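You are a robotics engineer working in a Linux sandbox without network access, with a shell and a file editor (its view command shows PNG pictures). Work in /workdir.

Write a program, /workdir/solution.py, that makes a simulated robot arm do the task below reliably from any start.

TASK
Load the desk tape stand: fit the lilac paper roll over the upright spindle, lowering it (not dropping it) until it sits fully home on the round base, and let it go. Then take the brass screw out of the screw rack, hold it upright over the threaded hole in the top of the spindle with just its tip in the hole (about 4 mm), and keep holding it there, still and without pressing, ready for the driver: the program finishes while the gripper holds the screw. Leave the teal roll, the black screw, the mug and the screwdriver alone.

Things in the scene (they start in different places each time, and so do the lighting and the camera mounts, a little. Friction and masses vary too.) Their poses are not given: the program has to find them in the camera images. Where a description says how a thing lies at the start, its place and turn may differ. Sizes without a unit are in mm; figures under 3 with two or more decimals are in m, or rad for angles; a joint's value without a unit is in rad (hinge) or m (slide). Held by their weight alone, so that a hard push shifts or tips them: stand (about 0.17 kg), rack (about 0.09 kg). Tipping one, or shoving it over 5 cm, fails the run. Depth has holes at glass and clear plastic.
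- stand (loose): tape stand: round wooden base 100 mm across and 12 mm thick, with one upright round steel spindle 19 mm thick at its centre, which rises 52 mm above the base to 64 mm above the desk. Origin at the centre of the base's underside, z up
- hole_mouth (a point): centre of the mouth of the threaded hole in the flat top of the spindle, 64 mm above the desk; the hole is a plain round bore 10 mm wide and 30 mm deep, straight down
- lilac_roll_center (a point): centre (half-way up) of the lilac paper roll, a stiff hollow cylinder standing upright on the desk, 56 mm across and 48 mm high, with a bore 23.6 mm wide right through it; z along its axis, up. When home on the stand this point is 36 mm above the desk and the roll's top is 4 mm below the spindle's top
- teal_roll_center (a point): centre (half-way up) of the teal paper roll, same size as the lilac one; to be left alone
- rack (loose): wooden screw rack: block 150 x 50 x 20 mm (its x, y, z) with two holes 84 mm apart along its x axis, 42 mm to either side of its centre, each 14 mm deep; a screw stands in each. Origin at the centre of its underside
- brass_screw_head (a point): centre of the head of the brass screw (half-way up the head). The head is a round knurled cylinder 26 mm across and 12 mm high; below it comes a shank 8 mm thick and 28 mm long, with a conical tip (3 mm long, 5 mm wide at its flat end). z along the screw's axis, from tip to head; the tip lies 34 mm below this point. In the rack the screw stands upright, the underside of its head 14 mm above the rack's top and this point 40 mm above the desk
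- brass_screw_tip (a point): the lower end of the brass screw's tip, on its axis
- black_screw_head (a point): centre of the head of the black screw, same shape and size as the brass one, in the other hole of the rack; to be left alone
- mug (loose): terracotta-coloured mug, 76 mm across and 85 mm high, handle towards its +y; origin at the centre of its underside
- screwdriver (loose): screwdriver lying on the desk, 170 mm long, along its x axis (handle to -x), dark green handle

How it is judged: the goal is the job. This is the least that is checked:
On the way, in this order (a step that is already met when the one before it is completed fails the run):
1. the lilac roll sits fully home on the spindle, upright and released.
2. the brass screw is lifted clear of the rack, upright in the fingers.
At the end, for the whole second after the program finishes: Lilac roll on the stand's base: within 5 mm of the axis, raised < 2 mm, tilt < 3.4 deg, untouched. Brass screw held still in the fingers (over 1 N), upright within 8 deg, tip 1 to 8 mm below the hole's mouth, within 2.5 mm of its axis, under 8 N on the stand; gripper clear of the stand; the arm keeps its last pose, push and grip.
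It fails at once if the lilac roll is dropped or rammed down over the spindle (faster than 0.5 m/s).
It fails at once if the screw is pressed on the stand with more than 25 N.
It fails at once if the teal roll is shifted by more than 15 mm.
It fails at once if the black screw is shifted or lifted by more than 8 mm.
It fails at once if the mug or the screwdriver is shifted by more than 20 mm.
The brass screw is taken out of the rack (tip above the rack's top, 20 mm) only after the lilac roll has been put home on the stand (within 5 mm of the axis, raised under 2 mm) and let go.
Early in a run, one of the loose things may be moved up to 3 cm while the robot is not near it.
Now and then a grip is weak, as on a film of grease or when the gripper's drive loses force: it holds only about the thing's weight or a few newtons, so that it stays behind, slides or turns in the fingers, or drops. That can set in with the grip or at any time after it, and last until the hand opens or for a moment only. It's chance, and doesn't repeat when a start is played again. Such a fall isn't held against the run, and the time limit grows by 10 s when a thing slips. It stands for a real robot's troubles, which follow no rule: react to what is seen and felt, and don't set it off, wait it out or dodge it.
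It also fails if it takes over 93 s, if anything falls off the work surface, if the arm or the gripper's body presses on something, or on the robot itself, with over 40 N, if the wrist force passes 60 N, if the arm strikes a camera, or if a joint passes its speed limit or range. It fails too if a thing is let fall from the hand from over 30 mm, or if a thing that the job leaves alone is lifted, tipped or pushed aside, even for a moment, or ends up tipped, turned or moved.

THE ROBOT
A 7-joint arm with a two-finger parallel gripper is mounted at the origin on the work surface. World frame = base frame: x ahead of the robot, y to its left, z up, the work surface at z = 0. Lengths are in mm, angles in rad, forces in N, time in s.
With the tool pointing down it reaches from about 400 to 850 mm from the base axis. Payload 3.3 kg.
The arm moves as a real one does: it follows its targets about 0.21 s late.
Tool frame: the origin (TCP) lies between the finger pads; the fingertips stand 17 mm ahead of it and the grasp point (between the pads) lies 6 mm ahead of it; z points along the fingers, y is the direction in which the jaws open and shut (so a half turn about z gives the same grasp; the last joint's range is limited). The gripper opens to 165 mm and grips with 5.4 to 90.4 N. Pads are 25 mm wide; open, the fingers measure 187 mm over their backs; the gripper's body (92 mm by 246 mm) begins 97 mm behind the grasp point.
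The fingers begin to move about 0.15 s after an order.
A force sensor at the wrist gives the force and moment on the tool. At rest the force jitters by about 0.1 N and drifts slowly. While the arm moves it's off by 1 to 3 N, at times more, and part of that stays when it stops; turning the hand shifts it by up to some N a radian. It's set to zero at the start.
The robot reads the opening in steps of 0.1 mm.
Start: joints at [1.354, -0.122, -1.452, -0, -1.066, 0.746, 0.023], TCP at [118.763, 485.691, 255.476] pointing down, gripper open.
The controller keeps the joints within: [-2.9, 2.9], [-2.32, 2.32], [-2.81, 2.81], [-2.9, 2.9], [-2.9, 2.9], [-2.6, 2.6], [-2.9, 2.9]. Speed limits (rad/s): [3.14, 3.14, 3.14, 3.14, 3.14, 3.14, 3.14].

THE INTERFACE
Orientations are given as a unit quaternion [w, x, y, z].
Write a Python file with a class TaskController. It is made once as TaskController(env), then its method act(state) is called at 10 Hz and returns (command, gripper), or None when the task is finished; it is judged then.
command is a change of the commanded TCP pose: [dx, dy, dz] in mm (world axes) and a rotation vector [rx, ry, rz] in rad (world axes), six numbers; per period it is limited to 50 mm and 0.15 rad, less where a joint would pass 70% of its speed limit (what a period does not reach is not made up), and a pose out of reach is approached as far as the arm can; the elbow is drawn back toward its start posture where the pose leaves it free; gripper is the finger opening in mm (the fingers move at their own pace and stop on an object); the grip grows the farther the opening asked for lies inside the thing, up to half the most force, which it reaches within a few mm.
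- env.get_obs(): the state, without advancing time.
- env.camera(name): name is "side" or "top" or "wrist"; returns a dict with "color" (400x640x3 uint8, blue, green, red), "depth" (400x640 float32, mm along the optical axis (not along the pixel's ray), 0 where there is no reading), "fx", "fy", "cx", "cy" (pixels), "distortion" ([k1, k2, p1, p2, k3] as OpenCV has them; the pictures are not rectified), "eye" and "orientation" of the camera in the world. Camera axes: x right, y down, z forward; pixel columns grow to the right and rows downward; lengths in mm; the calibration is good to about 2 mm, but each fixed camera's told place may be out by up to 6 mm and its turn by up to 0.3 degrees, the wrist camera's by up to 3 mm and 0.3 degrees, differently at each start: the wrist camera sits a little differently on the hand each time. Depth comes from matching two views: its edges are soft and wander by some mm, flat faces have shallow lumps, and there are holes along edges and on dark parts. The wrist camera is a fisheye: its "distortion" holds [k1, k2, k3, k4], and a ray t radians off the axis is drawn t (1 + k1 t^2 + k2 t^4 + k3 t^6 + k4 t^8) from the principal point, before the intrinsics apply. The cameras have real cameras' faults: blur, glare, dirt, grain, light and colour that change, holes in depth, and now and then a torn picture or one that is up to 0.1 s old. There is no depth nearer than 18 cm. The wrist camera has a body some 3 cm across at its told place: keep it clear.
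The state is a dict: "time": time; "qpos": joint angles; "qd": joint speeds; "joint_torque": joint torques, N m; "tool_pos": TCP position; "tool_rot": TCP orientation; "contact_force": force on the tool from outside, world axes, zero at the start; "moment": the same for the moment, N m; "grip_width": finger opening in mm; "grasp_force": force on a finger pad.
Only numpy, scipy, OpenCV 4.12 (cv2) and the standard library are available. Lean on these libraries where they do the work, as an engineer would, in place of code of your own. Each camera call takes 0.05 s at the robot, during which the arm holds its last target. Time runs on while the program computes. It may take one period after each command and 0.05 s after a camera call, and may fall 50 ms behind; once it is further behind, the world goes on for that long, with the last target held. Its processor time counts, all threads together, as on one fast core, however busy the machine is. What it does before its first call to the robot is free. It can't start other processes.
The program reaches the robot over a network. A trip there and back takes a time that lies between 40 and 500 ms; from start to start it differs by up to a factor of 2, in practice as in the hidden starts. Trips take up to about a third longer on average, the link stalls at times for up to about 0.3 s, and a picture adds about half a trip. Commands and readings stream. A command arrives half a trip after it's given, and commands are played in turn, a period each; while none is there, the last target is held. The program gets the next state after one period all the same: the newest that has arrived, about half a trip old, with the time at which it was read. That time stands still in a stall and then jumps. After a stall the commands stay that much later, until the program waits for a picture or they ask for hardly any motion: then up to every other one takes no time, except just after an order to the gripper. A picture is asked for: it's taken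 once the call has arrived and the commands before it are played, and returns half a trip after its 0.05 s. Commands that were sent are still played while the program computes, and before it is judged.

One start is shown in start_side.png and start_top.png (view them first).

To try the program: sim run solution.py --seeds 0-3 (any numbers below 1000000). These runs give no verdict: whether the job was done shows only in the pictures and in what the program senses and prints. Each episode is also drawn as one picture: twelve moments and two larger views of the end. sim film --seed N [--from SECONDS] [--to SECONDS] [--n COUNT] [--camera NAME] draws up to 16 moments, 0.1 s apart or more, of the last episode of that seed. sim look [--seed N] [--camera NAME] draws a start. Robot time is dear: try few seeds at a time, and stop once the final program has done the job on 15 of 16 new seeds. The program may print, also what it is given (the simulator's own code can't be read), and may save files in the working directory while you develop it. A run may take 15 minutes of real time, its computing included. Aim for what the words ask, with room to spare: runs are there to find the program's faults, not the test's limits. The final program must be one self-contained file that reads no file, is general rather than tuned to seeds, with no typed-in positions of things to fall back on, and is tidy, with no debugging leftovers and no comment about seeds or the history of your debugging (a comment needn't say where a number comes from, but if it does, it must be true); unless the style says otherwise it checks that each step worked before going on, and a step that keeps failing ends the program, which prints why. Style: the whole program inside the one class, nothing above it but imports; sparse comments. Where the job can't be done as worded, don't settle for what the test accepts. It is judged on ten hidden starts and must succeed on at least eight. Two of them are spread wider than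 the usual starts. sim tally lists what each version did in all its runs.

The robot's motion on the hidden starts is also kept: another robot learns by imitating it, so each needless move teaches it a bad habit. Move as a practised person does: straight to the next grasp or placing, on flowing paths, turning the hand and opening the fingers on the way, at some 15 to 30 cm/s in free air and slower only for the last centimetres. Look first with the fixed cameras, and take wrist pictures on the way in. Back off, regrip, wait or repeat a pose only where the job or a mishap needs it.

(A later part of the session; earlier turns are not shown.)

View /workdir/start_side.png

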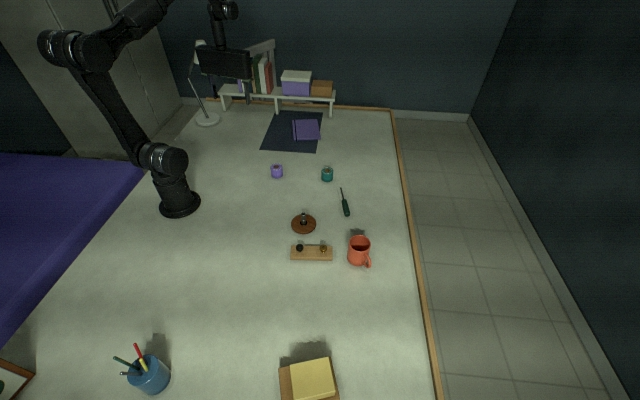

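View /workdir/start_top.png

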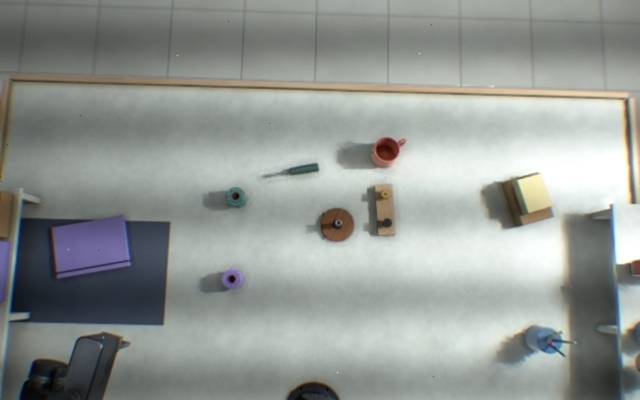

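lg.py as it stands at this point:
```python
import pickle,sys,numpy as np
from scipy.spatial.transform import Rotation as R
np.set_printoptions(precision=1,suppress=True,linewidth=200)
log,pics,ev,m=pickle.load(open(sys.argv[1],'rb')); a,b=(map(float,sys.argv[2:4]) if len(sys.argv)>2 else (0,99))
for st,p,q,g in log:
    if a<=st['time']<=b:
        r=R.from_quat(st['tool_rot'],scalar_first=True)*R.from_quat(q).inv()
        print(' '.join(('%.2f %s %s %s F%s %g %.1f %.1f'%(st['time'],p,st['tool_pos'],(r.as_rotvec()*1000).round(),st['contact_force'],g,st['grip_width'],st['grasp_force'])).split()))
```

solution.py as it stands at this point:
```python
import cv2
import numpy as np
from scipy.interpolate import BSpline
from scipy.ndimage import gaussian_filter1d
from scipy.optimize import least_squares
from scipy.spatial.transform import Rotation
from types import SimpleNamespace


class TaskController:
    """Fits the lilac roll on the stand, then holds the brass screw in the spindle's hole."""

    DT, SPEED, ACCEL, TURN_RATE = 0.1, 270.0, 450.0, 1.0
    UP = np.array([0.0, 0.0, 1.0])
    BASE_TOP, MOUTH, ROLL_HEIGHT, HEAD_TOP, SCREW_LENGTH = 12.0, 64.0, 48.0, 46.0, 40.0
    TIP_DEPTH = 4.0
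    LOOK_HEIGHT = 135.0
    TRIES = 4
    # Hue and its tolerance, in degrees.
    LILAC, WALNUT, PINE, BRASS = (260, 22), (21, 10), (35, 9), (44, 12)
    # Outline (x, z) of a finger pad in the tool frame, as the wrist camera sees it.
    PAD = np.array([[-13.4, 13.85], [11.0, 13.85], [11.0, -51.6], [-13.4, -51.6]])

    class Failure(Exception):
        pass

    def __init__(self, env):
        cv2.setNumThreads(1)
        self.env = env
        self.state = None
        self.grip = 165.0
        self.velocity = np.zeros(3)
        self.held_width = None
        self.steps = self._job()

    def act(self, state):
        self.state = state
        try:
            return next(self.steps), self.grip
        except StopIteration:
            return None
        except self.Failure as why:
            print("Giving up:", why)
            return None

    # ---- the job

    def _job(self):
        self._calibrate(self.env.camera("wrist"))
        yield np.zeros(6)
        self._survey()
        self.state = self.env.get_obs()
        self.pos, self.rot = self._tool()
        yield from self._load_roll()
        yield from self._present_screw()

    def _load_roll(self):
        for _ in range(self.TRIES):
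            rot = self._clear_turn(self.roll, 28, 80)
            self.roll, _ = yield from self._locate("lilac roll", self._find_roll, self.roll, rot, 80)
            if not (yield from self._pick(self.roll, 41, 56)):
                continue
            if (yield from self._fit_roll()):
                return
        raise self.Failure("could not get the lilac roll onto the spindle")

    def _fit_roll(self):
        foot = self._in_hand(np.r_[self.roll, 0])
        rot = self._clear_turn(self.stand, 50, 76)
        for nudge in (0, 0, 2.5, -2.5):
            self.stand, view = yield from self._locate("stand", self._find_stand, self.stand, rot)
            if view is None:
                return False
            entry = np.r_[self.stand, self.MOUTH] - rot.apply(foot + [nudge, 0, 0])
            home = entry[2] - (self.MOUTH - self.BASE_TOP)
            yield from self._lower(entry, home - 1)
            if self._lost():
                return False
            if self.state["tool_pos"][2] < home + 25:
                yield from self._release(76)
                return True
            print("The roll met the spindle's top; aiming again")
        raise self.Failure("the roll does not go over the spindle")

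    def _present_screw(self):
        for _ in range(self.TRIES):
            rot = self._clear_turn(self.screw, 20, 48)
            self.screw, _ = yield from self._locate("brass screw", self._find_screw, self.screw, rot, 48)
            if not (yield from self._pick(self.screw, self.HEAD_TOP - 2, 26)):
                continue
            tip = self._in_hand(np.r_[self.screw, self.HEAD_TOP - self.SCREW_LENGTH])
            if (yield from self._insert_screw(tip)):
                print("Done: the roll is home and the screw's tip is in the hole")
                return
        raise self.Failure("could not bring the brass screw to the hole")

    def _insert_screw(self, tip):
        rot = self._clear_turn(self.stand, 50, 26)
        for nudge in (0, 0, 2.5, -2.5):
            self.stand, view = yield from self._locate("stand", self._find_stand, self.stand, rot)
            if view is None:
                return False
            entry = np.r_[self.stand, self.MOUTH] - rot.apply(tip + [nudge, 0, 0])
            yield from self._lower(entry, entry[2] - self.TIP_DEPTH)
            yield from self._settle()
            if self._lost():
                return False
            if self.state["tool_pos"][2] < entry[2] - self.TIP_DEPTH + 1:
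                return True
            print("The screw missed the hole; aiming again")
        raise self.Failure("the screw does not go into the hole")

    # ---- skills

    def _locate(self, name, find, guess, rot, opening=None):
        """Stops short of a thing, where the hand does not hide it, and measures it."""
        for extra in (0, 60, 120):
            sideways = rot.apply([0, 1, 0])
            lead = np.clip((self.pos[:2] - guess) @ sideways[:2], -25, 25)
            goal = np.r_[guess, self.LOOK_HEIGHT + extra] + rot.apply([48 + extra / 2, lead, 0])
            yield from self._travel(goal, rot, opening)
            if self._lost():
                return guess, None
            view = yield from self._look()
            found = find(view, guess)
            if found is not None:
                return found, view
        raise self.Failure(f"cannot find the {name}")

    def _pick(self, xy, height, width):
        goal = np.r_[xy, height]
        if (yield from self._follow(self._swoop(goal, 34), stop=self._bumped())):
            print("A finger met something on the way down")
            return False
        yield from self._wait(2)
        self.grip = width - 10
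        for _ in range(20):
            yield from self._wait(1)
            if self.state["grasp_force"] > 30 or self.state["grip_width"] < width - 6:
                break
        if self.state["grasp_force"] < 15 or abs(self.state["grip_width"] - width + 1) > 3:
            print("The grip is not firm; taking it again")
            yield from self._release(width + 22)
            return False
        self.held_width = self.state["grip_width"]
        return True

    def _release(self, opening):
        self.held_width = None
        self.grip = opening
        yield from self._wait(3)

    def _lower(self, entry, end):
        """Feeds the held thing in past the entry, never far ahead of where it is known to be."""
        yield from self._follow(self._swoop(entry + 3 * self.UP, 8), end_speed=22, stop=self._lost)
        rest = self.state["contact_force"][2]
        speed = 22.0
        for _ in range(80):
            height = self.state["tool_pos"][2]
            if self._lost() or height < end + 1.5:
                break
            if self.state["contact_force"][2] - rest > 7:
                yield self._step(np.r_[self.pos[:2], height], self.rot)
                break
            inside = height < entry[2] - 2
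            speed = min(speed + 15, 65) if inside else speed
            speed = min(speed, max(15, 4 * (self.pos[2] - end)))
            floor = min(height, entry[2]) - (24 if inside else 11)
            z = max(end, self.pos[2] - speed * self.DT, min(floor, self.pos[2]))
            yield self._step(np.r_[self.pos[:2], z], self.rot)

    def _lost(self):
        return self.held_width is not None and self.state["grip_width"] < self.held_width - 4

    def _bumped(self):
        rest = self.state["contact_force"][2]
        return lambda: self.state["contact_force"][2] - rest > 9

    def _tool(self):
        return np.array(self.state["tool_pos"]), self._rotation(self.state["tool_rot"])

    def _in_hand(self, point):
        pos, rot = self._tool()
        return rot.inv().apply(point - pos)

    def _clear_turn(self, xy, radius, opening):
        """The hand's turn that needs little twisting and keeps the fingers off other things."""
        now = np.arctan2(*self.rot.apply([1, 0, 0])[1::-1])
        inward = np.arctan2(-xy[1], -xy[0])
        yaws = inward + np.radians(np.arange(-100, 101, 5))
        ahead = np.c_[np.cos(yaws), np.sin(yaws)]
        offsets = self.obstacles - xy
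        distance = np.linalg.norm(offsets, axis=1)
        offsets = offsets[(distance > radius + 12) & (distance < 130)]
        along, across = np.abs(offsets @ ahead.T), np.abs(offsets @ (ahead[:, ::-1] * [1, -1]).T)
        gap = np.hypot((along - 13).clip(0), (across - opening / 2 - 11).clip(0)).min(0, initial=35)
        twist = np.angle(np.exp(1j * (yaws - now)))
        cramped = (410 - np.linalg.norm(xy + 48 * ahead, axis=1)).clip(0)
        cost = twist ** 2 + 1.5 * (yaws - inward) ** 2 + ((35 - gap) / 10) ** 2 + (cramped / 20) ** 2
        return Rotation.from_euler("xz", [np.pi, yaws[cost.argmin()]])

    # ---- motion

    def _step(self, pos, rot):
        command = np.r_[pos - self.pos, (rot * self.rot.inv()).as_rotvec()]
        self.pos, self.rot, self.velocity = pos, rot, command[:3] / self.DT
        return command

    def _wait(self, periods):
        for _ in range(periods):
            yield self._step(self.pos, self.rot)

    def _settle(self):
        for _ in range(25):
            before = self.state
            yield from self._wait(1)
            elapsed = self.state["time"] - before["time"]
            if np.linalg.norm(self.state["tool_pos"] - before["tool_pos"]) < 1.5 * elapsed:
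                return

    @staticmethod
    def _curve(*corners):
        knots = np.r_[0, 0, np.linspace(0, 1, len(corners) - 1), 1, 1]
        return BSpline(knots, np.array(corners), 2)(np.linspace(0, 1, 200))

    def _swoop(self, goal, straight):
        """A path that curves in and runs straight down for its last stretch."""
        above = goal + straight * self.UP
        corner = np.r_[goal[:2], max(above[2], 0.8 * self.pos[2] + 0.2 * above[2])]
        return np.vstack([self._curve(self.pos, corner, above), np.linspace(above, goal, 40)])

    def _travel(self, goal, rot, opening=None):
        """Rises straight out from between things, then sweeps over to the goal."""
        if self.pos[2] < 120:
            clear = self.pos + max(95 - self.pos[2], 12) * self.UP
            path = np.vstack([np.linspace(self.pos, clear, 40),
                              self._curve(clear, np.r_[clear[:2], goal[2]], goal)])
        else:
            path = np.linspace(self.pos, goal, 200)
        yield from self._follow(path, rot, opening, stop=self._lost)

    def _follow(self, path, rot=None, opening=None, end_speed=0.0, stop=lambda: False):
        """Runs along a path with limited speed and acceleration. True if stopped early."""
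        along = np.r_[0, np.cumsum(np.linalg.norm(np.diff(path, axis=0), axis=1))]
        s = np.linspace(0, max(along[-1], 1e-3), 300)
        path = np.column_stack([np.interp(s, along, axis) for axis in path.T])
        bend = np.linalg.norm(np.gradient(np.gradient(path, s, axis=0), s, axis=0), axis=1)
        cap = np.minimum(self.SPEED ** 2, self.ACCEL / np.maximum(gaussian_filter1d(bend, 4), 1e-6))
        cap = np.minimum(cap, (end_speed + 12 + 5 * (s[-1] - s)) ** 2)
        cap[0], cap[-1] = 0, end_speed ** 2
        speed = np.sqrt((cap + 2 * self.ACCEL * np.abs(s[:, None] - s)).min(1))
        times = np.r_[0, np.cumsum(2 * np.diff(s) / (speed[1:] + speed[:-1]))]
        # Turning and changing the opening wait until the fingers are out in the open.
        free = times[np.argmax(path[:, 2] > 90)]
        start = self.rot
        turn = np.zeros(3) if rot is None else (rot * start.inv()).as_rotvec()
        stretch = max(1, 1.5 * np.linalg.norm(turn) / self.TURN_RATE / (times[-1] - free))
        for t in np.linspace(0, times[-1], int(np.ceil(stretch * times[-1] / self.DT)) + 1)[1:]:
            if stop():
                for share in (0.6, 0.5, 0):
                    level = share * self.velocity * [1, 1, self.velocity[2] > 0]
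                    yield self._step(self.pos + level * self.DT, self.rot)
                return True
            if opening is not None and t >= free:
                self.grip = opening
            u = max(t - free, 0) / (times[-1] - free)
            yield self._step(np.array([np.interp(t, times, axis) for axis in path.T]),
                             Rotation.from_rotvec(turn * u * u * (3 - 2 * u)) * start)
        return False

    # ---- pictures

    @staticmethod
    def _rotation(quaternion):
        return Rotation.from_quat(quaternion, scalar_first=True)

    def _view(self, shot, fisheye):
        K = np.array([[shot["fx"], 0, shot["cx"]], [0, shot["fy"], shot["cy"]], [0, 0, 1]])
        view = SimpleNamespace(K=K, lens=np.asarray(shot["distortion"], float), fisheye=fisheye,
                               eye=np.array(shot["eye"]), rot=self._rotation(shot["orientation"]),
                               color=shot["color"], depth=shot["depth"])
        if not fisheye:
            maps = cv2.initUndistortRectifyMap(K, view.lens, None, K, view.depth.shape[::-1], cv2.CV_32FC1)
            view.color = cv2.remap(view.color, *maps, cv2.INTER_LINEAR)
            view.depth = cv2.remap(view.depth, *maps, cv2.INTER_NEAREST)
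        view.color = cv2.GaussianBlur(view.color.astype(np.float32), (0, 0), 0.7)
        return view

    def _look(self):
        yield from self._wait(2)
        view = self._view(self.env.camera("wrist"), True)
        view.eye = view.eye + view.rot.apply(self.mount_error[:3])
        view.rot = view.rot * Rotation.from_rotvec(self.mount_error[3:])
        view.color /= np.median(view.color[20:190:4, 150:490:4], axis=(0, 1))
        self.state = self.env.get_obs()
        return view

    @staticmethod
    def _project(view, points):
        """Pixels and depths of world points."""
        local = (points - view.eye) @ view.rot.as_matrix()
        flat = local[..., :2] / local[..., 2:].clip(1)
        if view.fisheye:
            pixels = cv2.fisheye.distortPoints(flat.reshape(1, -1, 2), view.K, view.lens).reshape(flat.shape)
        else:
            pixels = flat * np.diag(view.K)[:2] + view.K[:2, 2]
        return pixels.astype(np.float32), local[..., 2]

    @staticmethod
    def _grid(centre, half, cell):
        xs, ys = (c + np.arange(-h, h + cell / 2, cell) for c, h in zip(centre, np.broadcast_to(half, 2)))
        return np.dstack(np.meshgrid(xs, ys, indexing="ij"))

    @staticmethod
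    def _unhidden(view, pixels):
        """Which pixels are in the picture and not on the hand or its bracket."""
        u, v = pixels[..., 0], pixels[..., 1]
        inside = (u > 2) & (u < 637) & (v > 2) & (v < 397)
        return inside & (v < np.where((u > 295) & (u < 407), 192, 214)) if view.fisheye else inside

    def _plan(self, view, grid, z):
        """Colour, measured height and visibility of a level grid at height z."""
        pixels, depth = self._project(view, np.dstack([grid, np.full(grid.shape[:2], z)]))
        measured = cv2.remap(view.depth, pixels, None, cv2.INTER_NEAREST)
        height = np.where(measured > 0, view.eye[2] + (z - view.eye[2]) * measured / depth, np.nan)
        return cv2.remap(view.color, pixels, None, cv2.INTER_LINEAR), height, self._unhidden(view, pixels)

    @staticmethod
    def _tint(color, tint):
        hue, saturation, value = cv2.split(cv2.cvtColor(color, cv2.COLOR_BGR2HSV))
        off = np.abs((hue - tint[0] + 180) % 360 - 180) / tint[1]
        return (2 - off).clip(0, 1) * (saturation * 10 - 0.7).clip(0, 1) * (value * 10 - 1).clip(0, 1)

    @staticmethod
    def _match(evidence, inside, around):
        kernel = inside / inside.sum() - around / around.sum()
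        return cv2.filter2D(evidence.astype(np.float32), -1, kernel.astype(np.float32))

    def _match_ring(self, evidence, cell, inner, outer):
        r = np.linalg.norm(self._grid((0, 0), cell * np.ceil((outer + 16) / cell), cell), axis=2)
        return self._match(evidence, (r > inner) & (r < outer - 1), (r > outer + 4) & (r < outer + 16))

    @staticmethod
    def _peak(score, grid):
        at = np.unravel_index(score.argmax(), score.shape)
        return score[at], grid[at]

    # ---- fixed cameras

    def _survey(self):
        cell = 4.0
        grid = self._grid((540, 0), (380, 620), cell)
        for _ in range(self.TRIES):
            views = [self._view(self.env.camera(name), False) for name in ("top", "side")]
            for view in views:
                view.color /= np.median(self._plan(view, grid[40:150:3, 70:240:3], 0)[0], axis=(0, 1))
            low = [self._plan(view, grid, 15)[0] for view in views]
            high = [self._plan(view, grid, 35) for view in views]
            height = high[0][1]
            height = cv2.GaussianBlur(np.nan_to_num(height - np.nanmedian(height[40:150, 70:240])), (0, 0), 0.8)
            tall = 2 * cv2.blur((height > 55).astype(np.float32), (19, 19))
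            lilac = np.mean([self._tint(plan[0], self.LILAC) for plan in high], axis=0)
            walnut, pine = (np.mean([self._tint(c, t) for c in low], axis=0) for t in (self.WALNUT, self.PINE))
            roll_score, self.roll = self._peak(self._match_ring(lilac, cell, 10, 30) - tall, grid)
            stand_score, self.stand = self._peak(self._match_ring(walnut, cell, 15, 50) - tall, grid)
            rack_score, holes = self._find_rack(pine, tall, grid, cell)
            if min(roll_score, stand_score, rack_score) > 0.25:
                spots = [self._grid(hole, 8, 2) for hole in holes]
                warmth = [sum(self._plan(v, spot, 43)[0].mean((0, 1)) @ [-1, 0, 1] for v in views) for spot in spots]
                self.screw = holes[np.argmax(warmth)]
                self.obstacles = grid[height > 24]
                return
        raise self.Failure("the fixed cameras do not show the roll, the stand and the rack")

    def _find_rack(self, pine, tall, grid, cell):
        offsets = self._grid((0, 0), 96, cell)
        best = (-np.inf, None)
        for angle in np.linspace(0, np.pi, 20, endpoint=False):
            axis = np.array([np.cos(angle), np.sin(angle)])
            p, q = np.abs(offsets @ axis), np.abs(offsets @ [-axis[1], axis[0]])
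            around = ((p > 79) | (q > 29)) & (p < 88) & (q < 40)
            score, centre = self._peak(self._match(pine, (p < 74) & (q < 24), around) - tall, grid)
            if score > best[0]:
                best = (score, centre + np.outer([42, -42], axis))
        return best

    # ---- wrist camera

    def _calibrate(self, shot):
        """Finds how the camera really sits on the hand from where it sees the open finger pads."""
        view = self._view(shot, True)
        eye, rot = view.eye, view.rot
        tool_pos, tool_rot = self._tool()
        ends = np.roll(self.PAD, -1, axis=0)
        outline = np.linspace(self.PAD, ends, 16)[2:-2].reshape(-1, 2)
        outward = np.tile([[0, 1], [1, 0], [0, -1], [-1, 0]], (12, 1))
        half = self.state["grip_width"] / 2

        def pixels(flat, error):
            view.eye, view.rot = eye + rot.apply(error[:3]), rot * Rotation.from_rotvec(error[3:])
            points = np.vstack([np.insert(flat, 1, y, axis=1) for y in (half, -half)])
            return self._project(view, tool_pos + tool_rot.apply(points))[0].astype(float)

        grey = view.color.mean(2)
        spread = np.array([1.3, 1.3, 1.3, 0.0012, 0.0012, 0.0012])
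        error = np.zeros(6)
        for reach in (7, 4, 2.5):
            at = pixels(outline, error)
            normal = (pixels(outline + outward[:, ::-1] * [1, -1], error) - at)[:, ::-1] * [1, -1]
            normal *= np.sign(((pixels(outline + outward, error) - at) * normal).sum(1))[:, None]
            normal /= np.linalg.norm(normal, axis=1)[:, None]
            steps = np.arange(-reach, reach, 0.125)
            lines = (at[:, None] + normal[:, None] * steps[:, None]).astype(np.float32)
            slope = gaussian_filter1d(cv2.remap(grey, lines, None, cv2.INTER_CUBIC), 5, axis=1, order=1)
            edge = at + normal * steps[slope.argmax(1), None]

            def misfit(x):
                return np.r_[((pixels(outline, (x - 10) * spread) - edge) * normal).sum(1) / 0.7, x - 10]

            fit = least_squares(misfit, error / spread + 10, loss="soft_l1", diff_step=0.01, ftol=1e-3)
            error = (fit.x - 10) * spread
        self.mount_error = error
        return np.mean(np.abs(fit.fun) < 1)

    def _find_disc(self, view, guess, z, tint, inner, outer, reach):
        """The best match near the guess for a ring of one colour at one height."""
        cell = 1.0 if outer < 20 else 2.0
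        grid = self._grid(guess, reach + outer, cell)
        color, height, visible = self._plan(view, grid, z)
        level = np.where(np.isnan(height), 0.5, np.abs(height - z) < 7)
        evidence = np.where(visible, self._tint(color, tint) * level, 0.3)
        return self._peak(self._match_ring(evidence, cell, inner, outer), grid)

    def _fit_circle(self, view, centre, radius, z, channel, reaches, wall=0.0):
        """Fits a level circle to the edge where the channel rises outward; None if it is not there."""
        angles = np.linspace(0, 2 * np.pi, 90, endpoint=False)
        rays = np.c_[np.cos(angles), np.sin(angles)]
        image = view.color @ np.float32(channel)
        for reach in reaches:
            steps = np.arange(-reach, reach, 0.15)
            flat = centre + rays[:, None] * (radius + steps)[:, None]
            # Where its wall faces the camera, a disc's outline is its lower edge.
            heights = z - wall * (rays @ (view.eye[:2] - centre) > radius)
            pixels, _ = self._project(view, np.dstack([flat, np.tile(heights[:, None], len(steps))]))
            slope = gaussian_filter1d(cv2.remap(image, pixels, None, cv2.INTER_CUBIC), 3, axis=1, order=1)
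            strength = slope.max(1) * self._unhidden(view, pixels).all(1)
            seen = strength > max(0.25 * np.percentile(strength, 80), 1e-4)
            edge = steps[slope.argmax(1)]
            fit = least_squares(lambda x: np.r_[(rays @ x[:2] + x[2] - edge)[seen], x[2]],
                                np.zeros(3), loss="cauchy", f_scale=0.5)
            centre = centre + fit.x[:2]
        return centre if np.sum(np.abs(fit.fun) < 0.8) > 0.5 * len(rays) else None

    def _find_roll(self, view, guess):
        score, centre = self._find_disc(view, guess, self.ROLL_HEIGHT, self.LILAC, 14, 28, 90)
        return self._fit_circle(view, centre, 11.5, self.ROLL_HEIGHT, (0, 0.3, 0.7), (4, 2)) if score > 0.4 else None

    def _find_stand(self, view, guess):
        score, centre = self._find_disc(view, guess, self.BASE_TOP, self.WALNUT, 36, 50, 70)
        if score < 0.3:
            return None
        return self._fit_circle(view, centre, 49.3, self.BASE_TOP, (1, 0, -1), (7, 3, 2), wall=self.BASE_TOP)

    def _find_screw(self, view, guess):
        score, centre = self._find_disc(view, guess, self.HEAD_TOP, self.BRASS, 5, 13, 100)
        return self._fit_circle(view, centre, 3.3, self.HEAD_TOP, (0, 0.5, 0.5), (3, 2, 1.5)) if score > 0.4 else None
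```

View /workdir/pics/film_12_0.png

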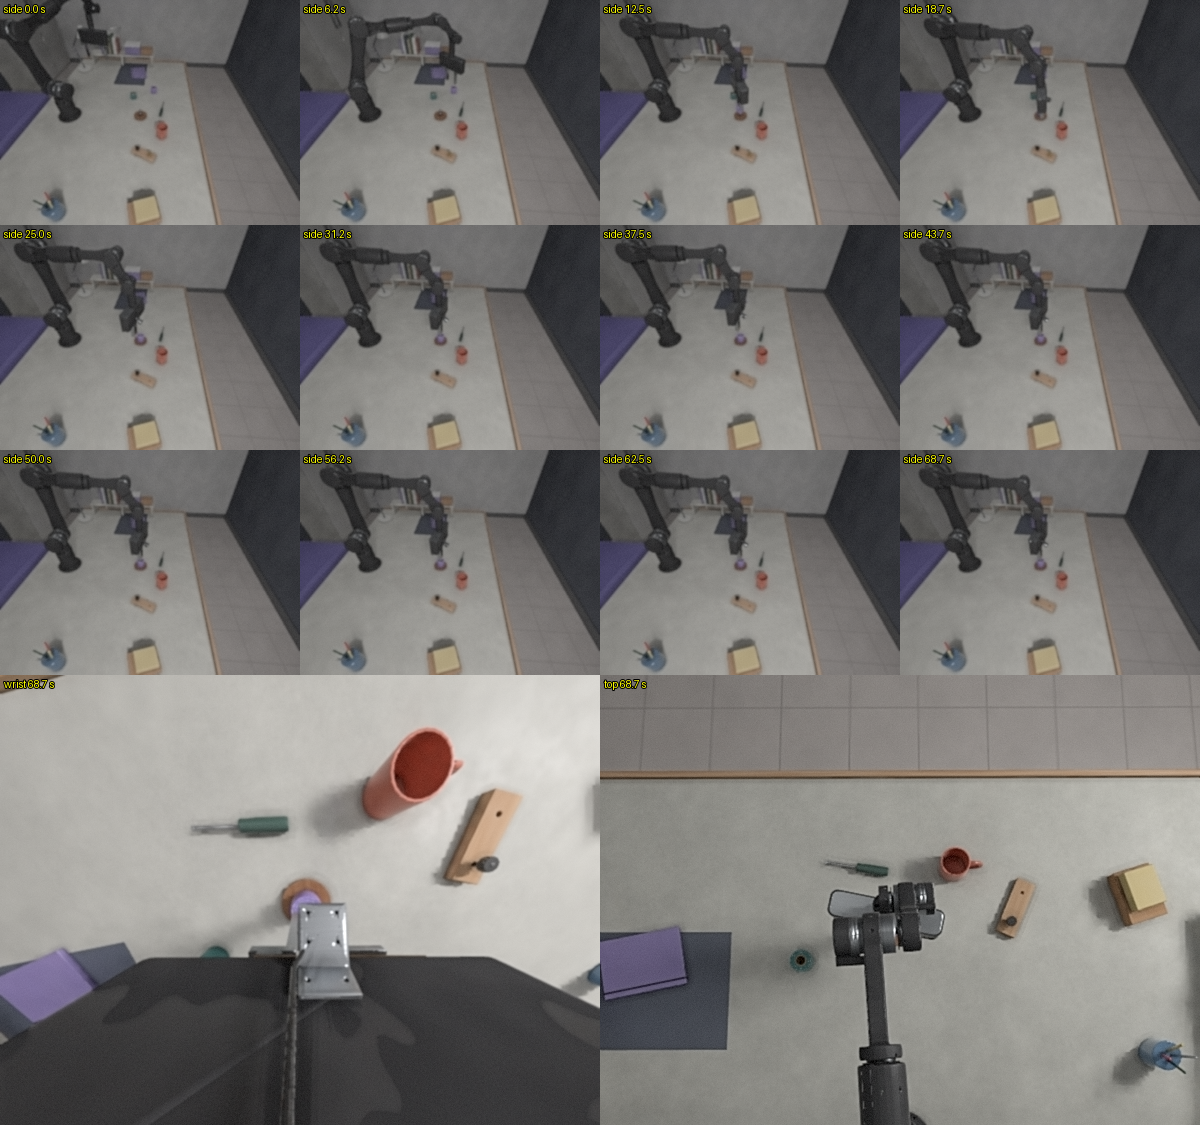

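```bash
cd /workdir; python3 lg.py data/run_18173821106.pkl 7 17 | awk 'NR%2==0'; cat > pv.py <<'E'
import pickle,sys,numpy as np,cv2
rows=[]
for f in sys.argv[1:]:
    log,pics,ev,m=pickle.load(open(f,'rb')); T=[]
    for n,c,s in [p for p in pics if p[0]=='wrist'][1:6]:
        c=c['color'].astype('f4'); c=np.clip(c*170/np.median(c[50:200,200:440]),0,255).astype('u1')
        T.append(cv2.resize(c[100:260,255:405],None,fx=2.5,fy=2.5,interpolation=cv2.INTER_CUBIC))
    T+=[T[0]*0]*(5-len(T)); rows.append(np.hstack(T))
cv2.imwrite('pics/a.png',np.vstack(rows))
E
python3 pv.py data/run_*
```

View /workdir/pics/a.png

```text
7.13 [617.3 240.1 42. ] [612.3 238.9 100.5] [ 3. -4. -3.] F[-1.4 0.5 0.2] 80 80.0 0.0
7.33 [617.3 240.1 41. ] [618.3 240.2 76.6] [ 4. -5. -4.] F[-1.4 -0.9 -0. ] 80 80.0 0.0
7.53 [617.3 240.1 41. ] [617.8 240. 56.9] [ 3. -2. -2.] F[-1.5 -0.7 -0.6] 46 80.0 0.0
7.74 [617.3 240.1 41. ] [617.6 240.1 47.4] [ 2. -2. -1.] F[-1. -0.7 0.7] 46 80.0 0.0
7.92 [617.3 240.1 41. ] [617.6 240.6 44.6] [ 3. -3. -0.] F[-1.1 -0.6 0.1] 46 80.0 0.0
8.13 [617.3 240.1 41. ] [617.6 240.8 43.9] [ 3. -3. -0.] F[-0.8 -0.3 0.3] 46 71.0 0.0
8.34 [617.3 240.1 49.3] [617.5 240.8 43.8] [ 3. -3. -0.] F[-0.8 -0.4 1.1] 46 54.6 45.2
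8.53 [617.3 240.1 74.2] [617.5 240.8 43.8] [ 3. -3. -0.] F[-0.9 -0.3 2. ] 46 54.6 45.2
8.74 [616.8 239.8 99.5] [617.5 240.8 43.8] [ 3. -3. 2.] F[-1. -0.3 3.1] 46 54.6 45.2
8.93 [603.9 233. 114.3] [616.9 240.6 44.5] [ 2. -1. 22.] F[-1.3 -0. -2.6] 46 54.6 45.2
9.10 [572.9 216.6 125.4] [615.1 239.8 59.4] [-0. 5. 57.] F[-1.2 -0.9 -2.2] 46 54.6 45.2
9.34 [528.6 193.2 131.9] [618.2 241.1 92.7] [ 4. -6. 99.] F[-0.9 -0.6 -0.7] 46 54.6 45.2
9.53 [488.8 172.1 134.3] [610.9 238. 111.1] [ 4. -8. 135.] F[-0.1 0.5 -1. ] 46 54.6 45.2
9.73 [463.7 158.8 134.9] [585.1 226.2 125.4] [ 3. -6. 153.] F[ 0.5 -0.1 -0.8] 46 54.6 45.2
9.93 [452.1 152.7 135. ] [546.7 206.1 134.6] [ 3. -5. 150.] F[-0.4 -0.1 -1.5] 46 54.6 45.2
10.13 [447.7 150.4 135. ] [504.3 183.6 139. ] [ 1. -0. 125.] F[-0.8 -0.9 -0.8] 46 54.6 45.2
10.32 [447. 150. 135.] [476.5 168.6 140.2] [ 1. -1. 87.] F[-0.7 -1.6 -1. ] 46 54.6 45.2
10.53 [448.9 150.2 134.9] [457.8 158. 139.5] [ 2. -3. 44.] F[-1.7 -0.7 -1.6] 46 54.6 45.2
11.35 [463.7 152.3 133.6] [447.2 150.6 137.5] [ 2. -3. -0.] F[-1.1 -0.1 -1.4] 46 54.6 45.2
11.55 [488.8 155.6 128.6] [447.2 150.6 137.6] [ 2. -3. -0.] F[-1.1 -0.2 -1.2] 46 54.6 45.2
11.76 [499.6 157.1 120. ] [447.5 150.5 136.7] [ 1. -1. 0.] F[-2.1 0.1 -1.5] 46 54.6 45.2
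11.96 [499.7 157.1 110.8] [460.6 152.4 136. ] [ 1. -3. 0.] F[-1.3 -0.7 -0.4] 46 54.6 45.2
12.13 [499.7 157.1 106.4] [480.2 155.2 133. ] [ 2. -6. -0.] F[-1.2 -0. -1.5] 46 54.6 45.2
12.35 [499.7 157.1 102. ] [496.2 156. 125.3] [ 2. -5. -3.] F[-0.4 -0.2 -1.3] 46 54.6 45.2
12.56 [499.7 157.1 97.6] [500.1 156.6 118.2] [ 1. -4. -2.] F[-1.1 -0.3 -0.5] 46 54.6 45.2
12.72 [499.7 157.1 96.8] [501.5 157. 113.1] [ 2. -6. -2.] F[-1.8 -0.8 -0.4] 46 54.6 45.2
12.94 [499.7 157.1 95.8] [499.2 156.8 106.8] [ 1. -1. -1.] F[-1.1 0. -0.9] 46 54.6 45.2
13.13 [499.7 157.1 86.9] [499.7 157.4 102.5] [ 1. -3. -0.] F[-1.2 -0. -0.7] 46 54.6 45.2
13.36 [499.7 157.1 75.9] [499.8 157.7 99.9] [ 2. -3. 0.] F[-1.2 -0.2 -1. ] 46 54.6 45.2
13.53 [499.7 157.1 75. ] [500. 157.8 99. ] [ 2. -3. 0.] F[-1.4 -0.1 -0.7] 46 54.6 45.2
13.75 [499.7 157.1 68.8] [500. 157.8 92.8] [ 2. -4. 0.] F[-0.8 -0.4 -0.6] 46 54.6 45.2
13.96 [499.7 157.1 60.9] [499.7 157.7 82.4] [ 2. -3. 0.] F[-1.7 0.3 -1.2] 46 54.6 45.2
14.16 [499.7 157.1 57. ] [499.9 157.8 78.4] [ 2. -3. 0.] F[-1.2 -0. -0.5] 46 54.6 45.2
14.36 [499.7 157.1 54.8] [500.1 157.9 73.7] [ 2. -4. 0.] F[-1.8 -0.3 -0.8] 46 54.6 45.2
14.54 [499.7 157.1 54.8] [499.9 157.8 67.1] [ 2. -3. 0.] F[-1.3 0.2 -1.2] 46 54.6 45.2
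14.75 [499.7 157.1 54.8] [499.8 157.8 61.3] [ 2. -3. 0.] F[-1.1 -0.4 -1.3] 46 54.6 45.2
14.95 [499.7 157.1 54.8] [499.9 157.8 58.4] [ 2. -3. 0.] F[-1.7 -0.3 -1.3] 46 54.6 45.2
15.15 [499.7 157.1 54.8] [499.9 157.8 57.6] [ 2. -3. 0.] F[-1.5 -0.6 -1.1] 46 54.6 45.2
15.32 [499.7 157.1 54.8] [499.9 157.8 57.5] [ 2. -3. 0.] F[-1.4 -0.4 -1.1] 46 54.6 45.2
15.52 [499.7 157.1 54.8] [500. 157.8 57.4] [ 2. -3. 0.] F[-1.4 -0.4 -1.1] 46 54.6 45.2
15.75 [499.7 157.1 54.8] [500. 157.8 57.4] [ 2. -3. 0.] F[-1.6 -0.4 -1.2] 46 54.6 45.2
15.96 [499.7 157.1 54.8] [500. 157.8 57.4] [ 2. -4. 0.] F[-1.6 -0.4 -1.1] 46 54.6 45.2
16.16 [499.7 157.1 54.8] [500. 157.8 57.4] [ 2. -4. 0.] F[-1.6 -0.4 -1.2] 46 54.6 45.2
16.35 [499.7 157.1 54.8] [500.1 157.9 57.3] [ 2. -4. 0.] F[-1.6 -0.5 -1.1] 46 54.6 45.2
16.56 [499.7 157.1 54.8] [500. 157.8 57.3] [ 2. -4. 0.] F[-1.6 -0.4 -1.3] 46 54.6 45.2
16.75 [499.7 157.1 54.8] [500. 157.8 57.3] [ 2. -3. 0.] F[-1.8 -0.3 -0.9] 46 54.6 45.2
16.93 [499.7 157.1 54.8] [499.9 157.8 57.3] [ 2. -3. 0.] F[-1.7 -0.4 -1.1] 46 54.6 45.2
```

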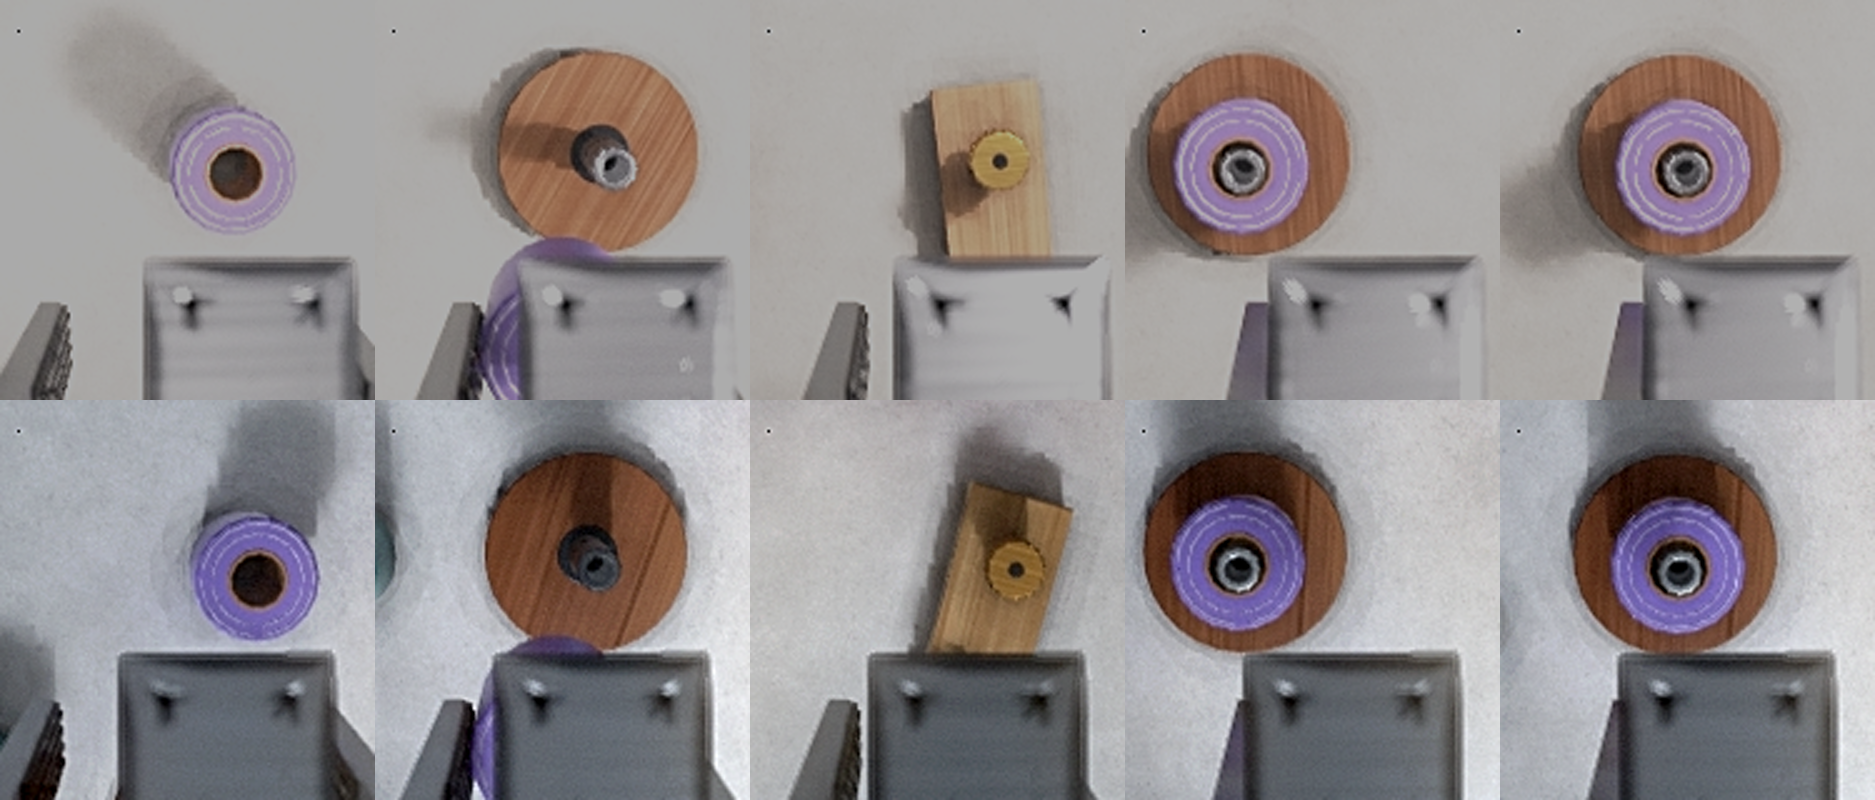

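```bash
cd /workdir; python3 - <<'E'
s=open('solution.py').read()
def rep(a,b):
    global s
    assert s.count(a)==1,a
    s=s.replace(a,b)
rep('''        yield np.zeros(6)
        self._survey()
        self.state = self.env.get_obs()
''','''        self._survey()
''')
rep('''        self.state = self.env.get_obs()
        return view
''','''        self.state = self.env.get_obs()
        self._resync()
        return view

    def _resync(self):
        """Corrects the record of the commanded pose from the arm at rest."""
        pos, rot = self._tool()
        share = 1.0 if np.linalg.norm(pos - self.pos) > 1.5 else 0.5
        self.pos = self.pos + share * (pos - self.pos)
        self.rot = Rotation.from_rotvec(share * (rot * self.rot.inv()).as_rotvec()) * self.rot
''')
rep('''            if self._lost() or height < end + 1.5:
                break
            if self.state["contact_force"][2] - rest > 7:''','''            if self._lost() or height < end + 1.5:
                break
            if self.state["contact_force"][2] - rest > 4.5:''')
rep("min(speed + 15, 65)","min(speed + 12, 52)")
rep("(24 if inside else 11)","(30 if inside else 13)")
rep('''        cap = np.minimum(cap, (end_speed + 12 + 5 * (s[-1] - s)) ** 2)
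''','''        cap = np.minimum(cap, np.minimum(25 + 7 * s, end_speed + 12 + 5 * (s[-1] - s)) ** 2)
''')
open('solution.py','w').write(s)
E
cat solution.py wrap.py > dev.py; sim run dev.py --seeds 2-7
```

```text
seed 2: ran (29.02 s, 0.36 s of it while the program computed)
  peaks (forces smoothed over 0.04 s; joint_speed as a share of its limit): {'wrist_N': 12.39, 'joint_speed': 0.17}
  printed:
    5.1 _find_roll [604. 260.] [597.46 254.22] sc 0.82 bias [0. 0. 0.]
    10.2 _find_stand [616.   8.] [618.49  35.89] sc 0.91 bias [ 0.1  0.1 -0.1]
    16.5 _find_screw [ 480.06 -136.98] [ 474.81 -144.82] sc 0.97 bias [ 0.2 -0.  -0. ]
    21.5 _find_stand [618.49  35.89] [618.53  35.9 ] sc 0.78 bias [-0.1 -0.3  0. ]
    The screw missed the hole; aiming again
    25.3 _find_stand [618.53  35.9 ] [618.22  36.08] sc 0.71 bias [ 0.1 -0.  -0. ]
    Done: the roll is home and the screw's tip is in the hole
    /workdir/data/run_18296259477.pkl end F [ 0.47  0.25 -0.16] err [-0.66  0.02 -4.6 ] 24.966 45.2
seed 3: ran (28.02 s, 0.32 s of it while the program computed)
  peaks (forces smoothed over 0.04 s; joint_speed as a share of its limit): {'wrist_N': 6.4, 'joint_speed': 0.18}
  printed:
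    5.5 _find_roll [404. 276.] [404.18 278.22] sc 0.92 bias [0. 0. 0.]
    11.2 _find_stand [556.  72.] [553.75  80.09] sc 0.83 bias [ 0. -0. -0.]
    18.4 _find_screw [ 493.7 -122.3] [ 495.16 -125.6 ] sc 0.98 bias [ 0.1  0.  -0. ]
    23.8 _find_stand [553.75  80.09] [554.18  80.27] sc 0.77 bias [ 0.  -0.2 -0. ]
    Done: the roll is home and the screw's tip is in the hole
    /workdir/data/run_18289372414.pkl end F [ 0.33  0.37 -0.26] err [ 0.05 -0.07  0.11] 24.966 45.2
seed 4: ran (28.57 s, 0.3 s of it while the program computed)
  peaks (forces smoothed over 0.04 s; joint_speed as a share of its limit): {'wrist_N': 5.93, 'joint_speed': 0.18}
  printed:
    5.6 _find_roll [464. 248.] [467.25 247.7 ] sc 0.88 bias [0. 0. 0.]
    11.0 _find_stand [644.  92.] [650.46  95.75] sc 0.91 bias [0.1 0.  0.1]
    18.6 _find_screw [ 553.42 -267.07] [ 556.93 -266.39] sc 0.98 bias [-0.   0.1  0. ]
    24.5 _find_stand [650.46  95.75] [650.82  95.79] sc 0.78 bias [ 0.1 -0.3 -0. ]
    Done: the roll is home and the screw's tip is in the hole
    /workdir/data/run_18289006218.pkl end F [0.35 1.17 0.34] err [-0.09 -0.12  0.16] 24.966 45.2
seed 5: ran (26.37 s, 0.32 s of it while the program computed)
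  peaks (forces smoothed over 0.04 s; joint_speed as a share of its limit): {'wrist_N': 5.63, 'joint_speed': 0.19}
  printed:
    5.2 _find_roll [508. 176.] [528.77 159.35] sc 0.93 bias [0. 0. 0.]
    10.2 _find_stand [636.  44.] [637.18  47.97] sc 0.84 bias [ 0.1  0.  -0. ]
    17.1 _find_screw [ 501.42 -224.93] [ 504.07 -228.59] sc 0.98 bias [ 0.1 -0.  -0. ]
    22.5 _find_stand [637.18  47.97] [638.05  47.8 ] sc 0.80 bias [-0.  -0.3 -0. ]
    Done: the roll is home and the screw's tip is in the hole
    /workdir/data/run_18286941981.pkl end F [2.15 0.26 0.52] err [-0.09 -0.12  0.14] 24.966 45.2
seed 6: ran (26.37 s, 0.27 s of it while the program computed)
  peaks (forces smoothed over 0.04 s; joint_speed as a share of its limit): {'wrist_N': 5.84, 'joint_speed': 0.18}
  printed:
    5.1 _find_roll [552. 348.] [553.78 353.02] sc 0.92 bias [0. 0. 0.]
    11.2 _find_stand [456. -52.] [454.28 -48.83] sc 0.78 bias [ 0.1 -0.  -0.1]
    17.4 _find_screw [ 550.3 -153.7] [ 548.27 -152.17] sc 0.99 bias [ 0.  0. -0.]
    22.5 _find_stand [454.28 -48.83] [454.83 -49.1 ] sc 0.65 bias [ 0.1 -0.2 -0. ]
    Done: the roll is home and the screw's tip is in the hole
    /workdir/data/run_18342798426.pkl end F [ 0.88 -0.73  0.28] err [-0.29  0.31  0.08] 24.966 45.2
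seed 7: ran (25.92 s, 0.13 s of it while the program computed)
  peaks (forces smoothed over 0.04 s; joint_speed as a share of its limit): {'wrist_N': 6.35, 'joint_speed': 0.18}
  printed:
    4.1 _find_roll [312. 308.] [314.55 313.  ] sc 0.95 bias [0. 0. 0.]
    9.2 _find_stand [512. 156.] [536.61 168.15] sc 0.99 bias [-0.   0.1 -0. ]
    16.5 _find_screw [ 635.94 -191.02] [ 636.22 -192.28] sc 0.98 bias [ 0.1  0.1 -0. ]
    22.1 _find_stand [536.61 168.15] [537.09 168.45] sc 0.78 bias [-0.  -0.3 -0. ]
    Done: the roll is home and the screw's tip is in the hole
    /workdir/data/run_18345469639.pkl end F [ 0.24 -0.62 -0.65] err [-0.21 -0.11  0.09] 24.966 45.2
seed 2 drawn, picture: /workdir/pics/film_18_2.png
seed 3 drawn, picture: /workdir/pics/film_18_3.png
seed 4 drawn, picture: /workdir/pics/film_18_4.png
seed 5 drawn, picture: /workdir/pics/film_18_5.png
seed 6 drawn, picture: /workdir/pics/film_18_6.png
seed 7 drawn, picture: /workdir/pics/film_18_7.png
6 run
```

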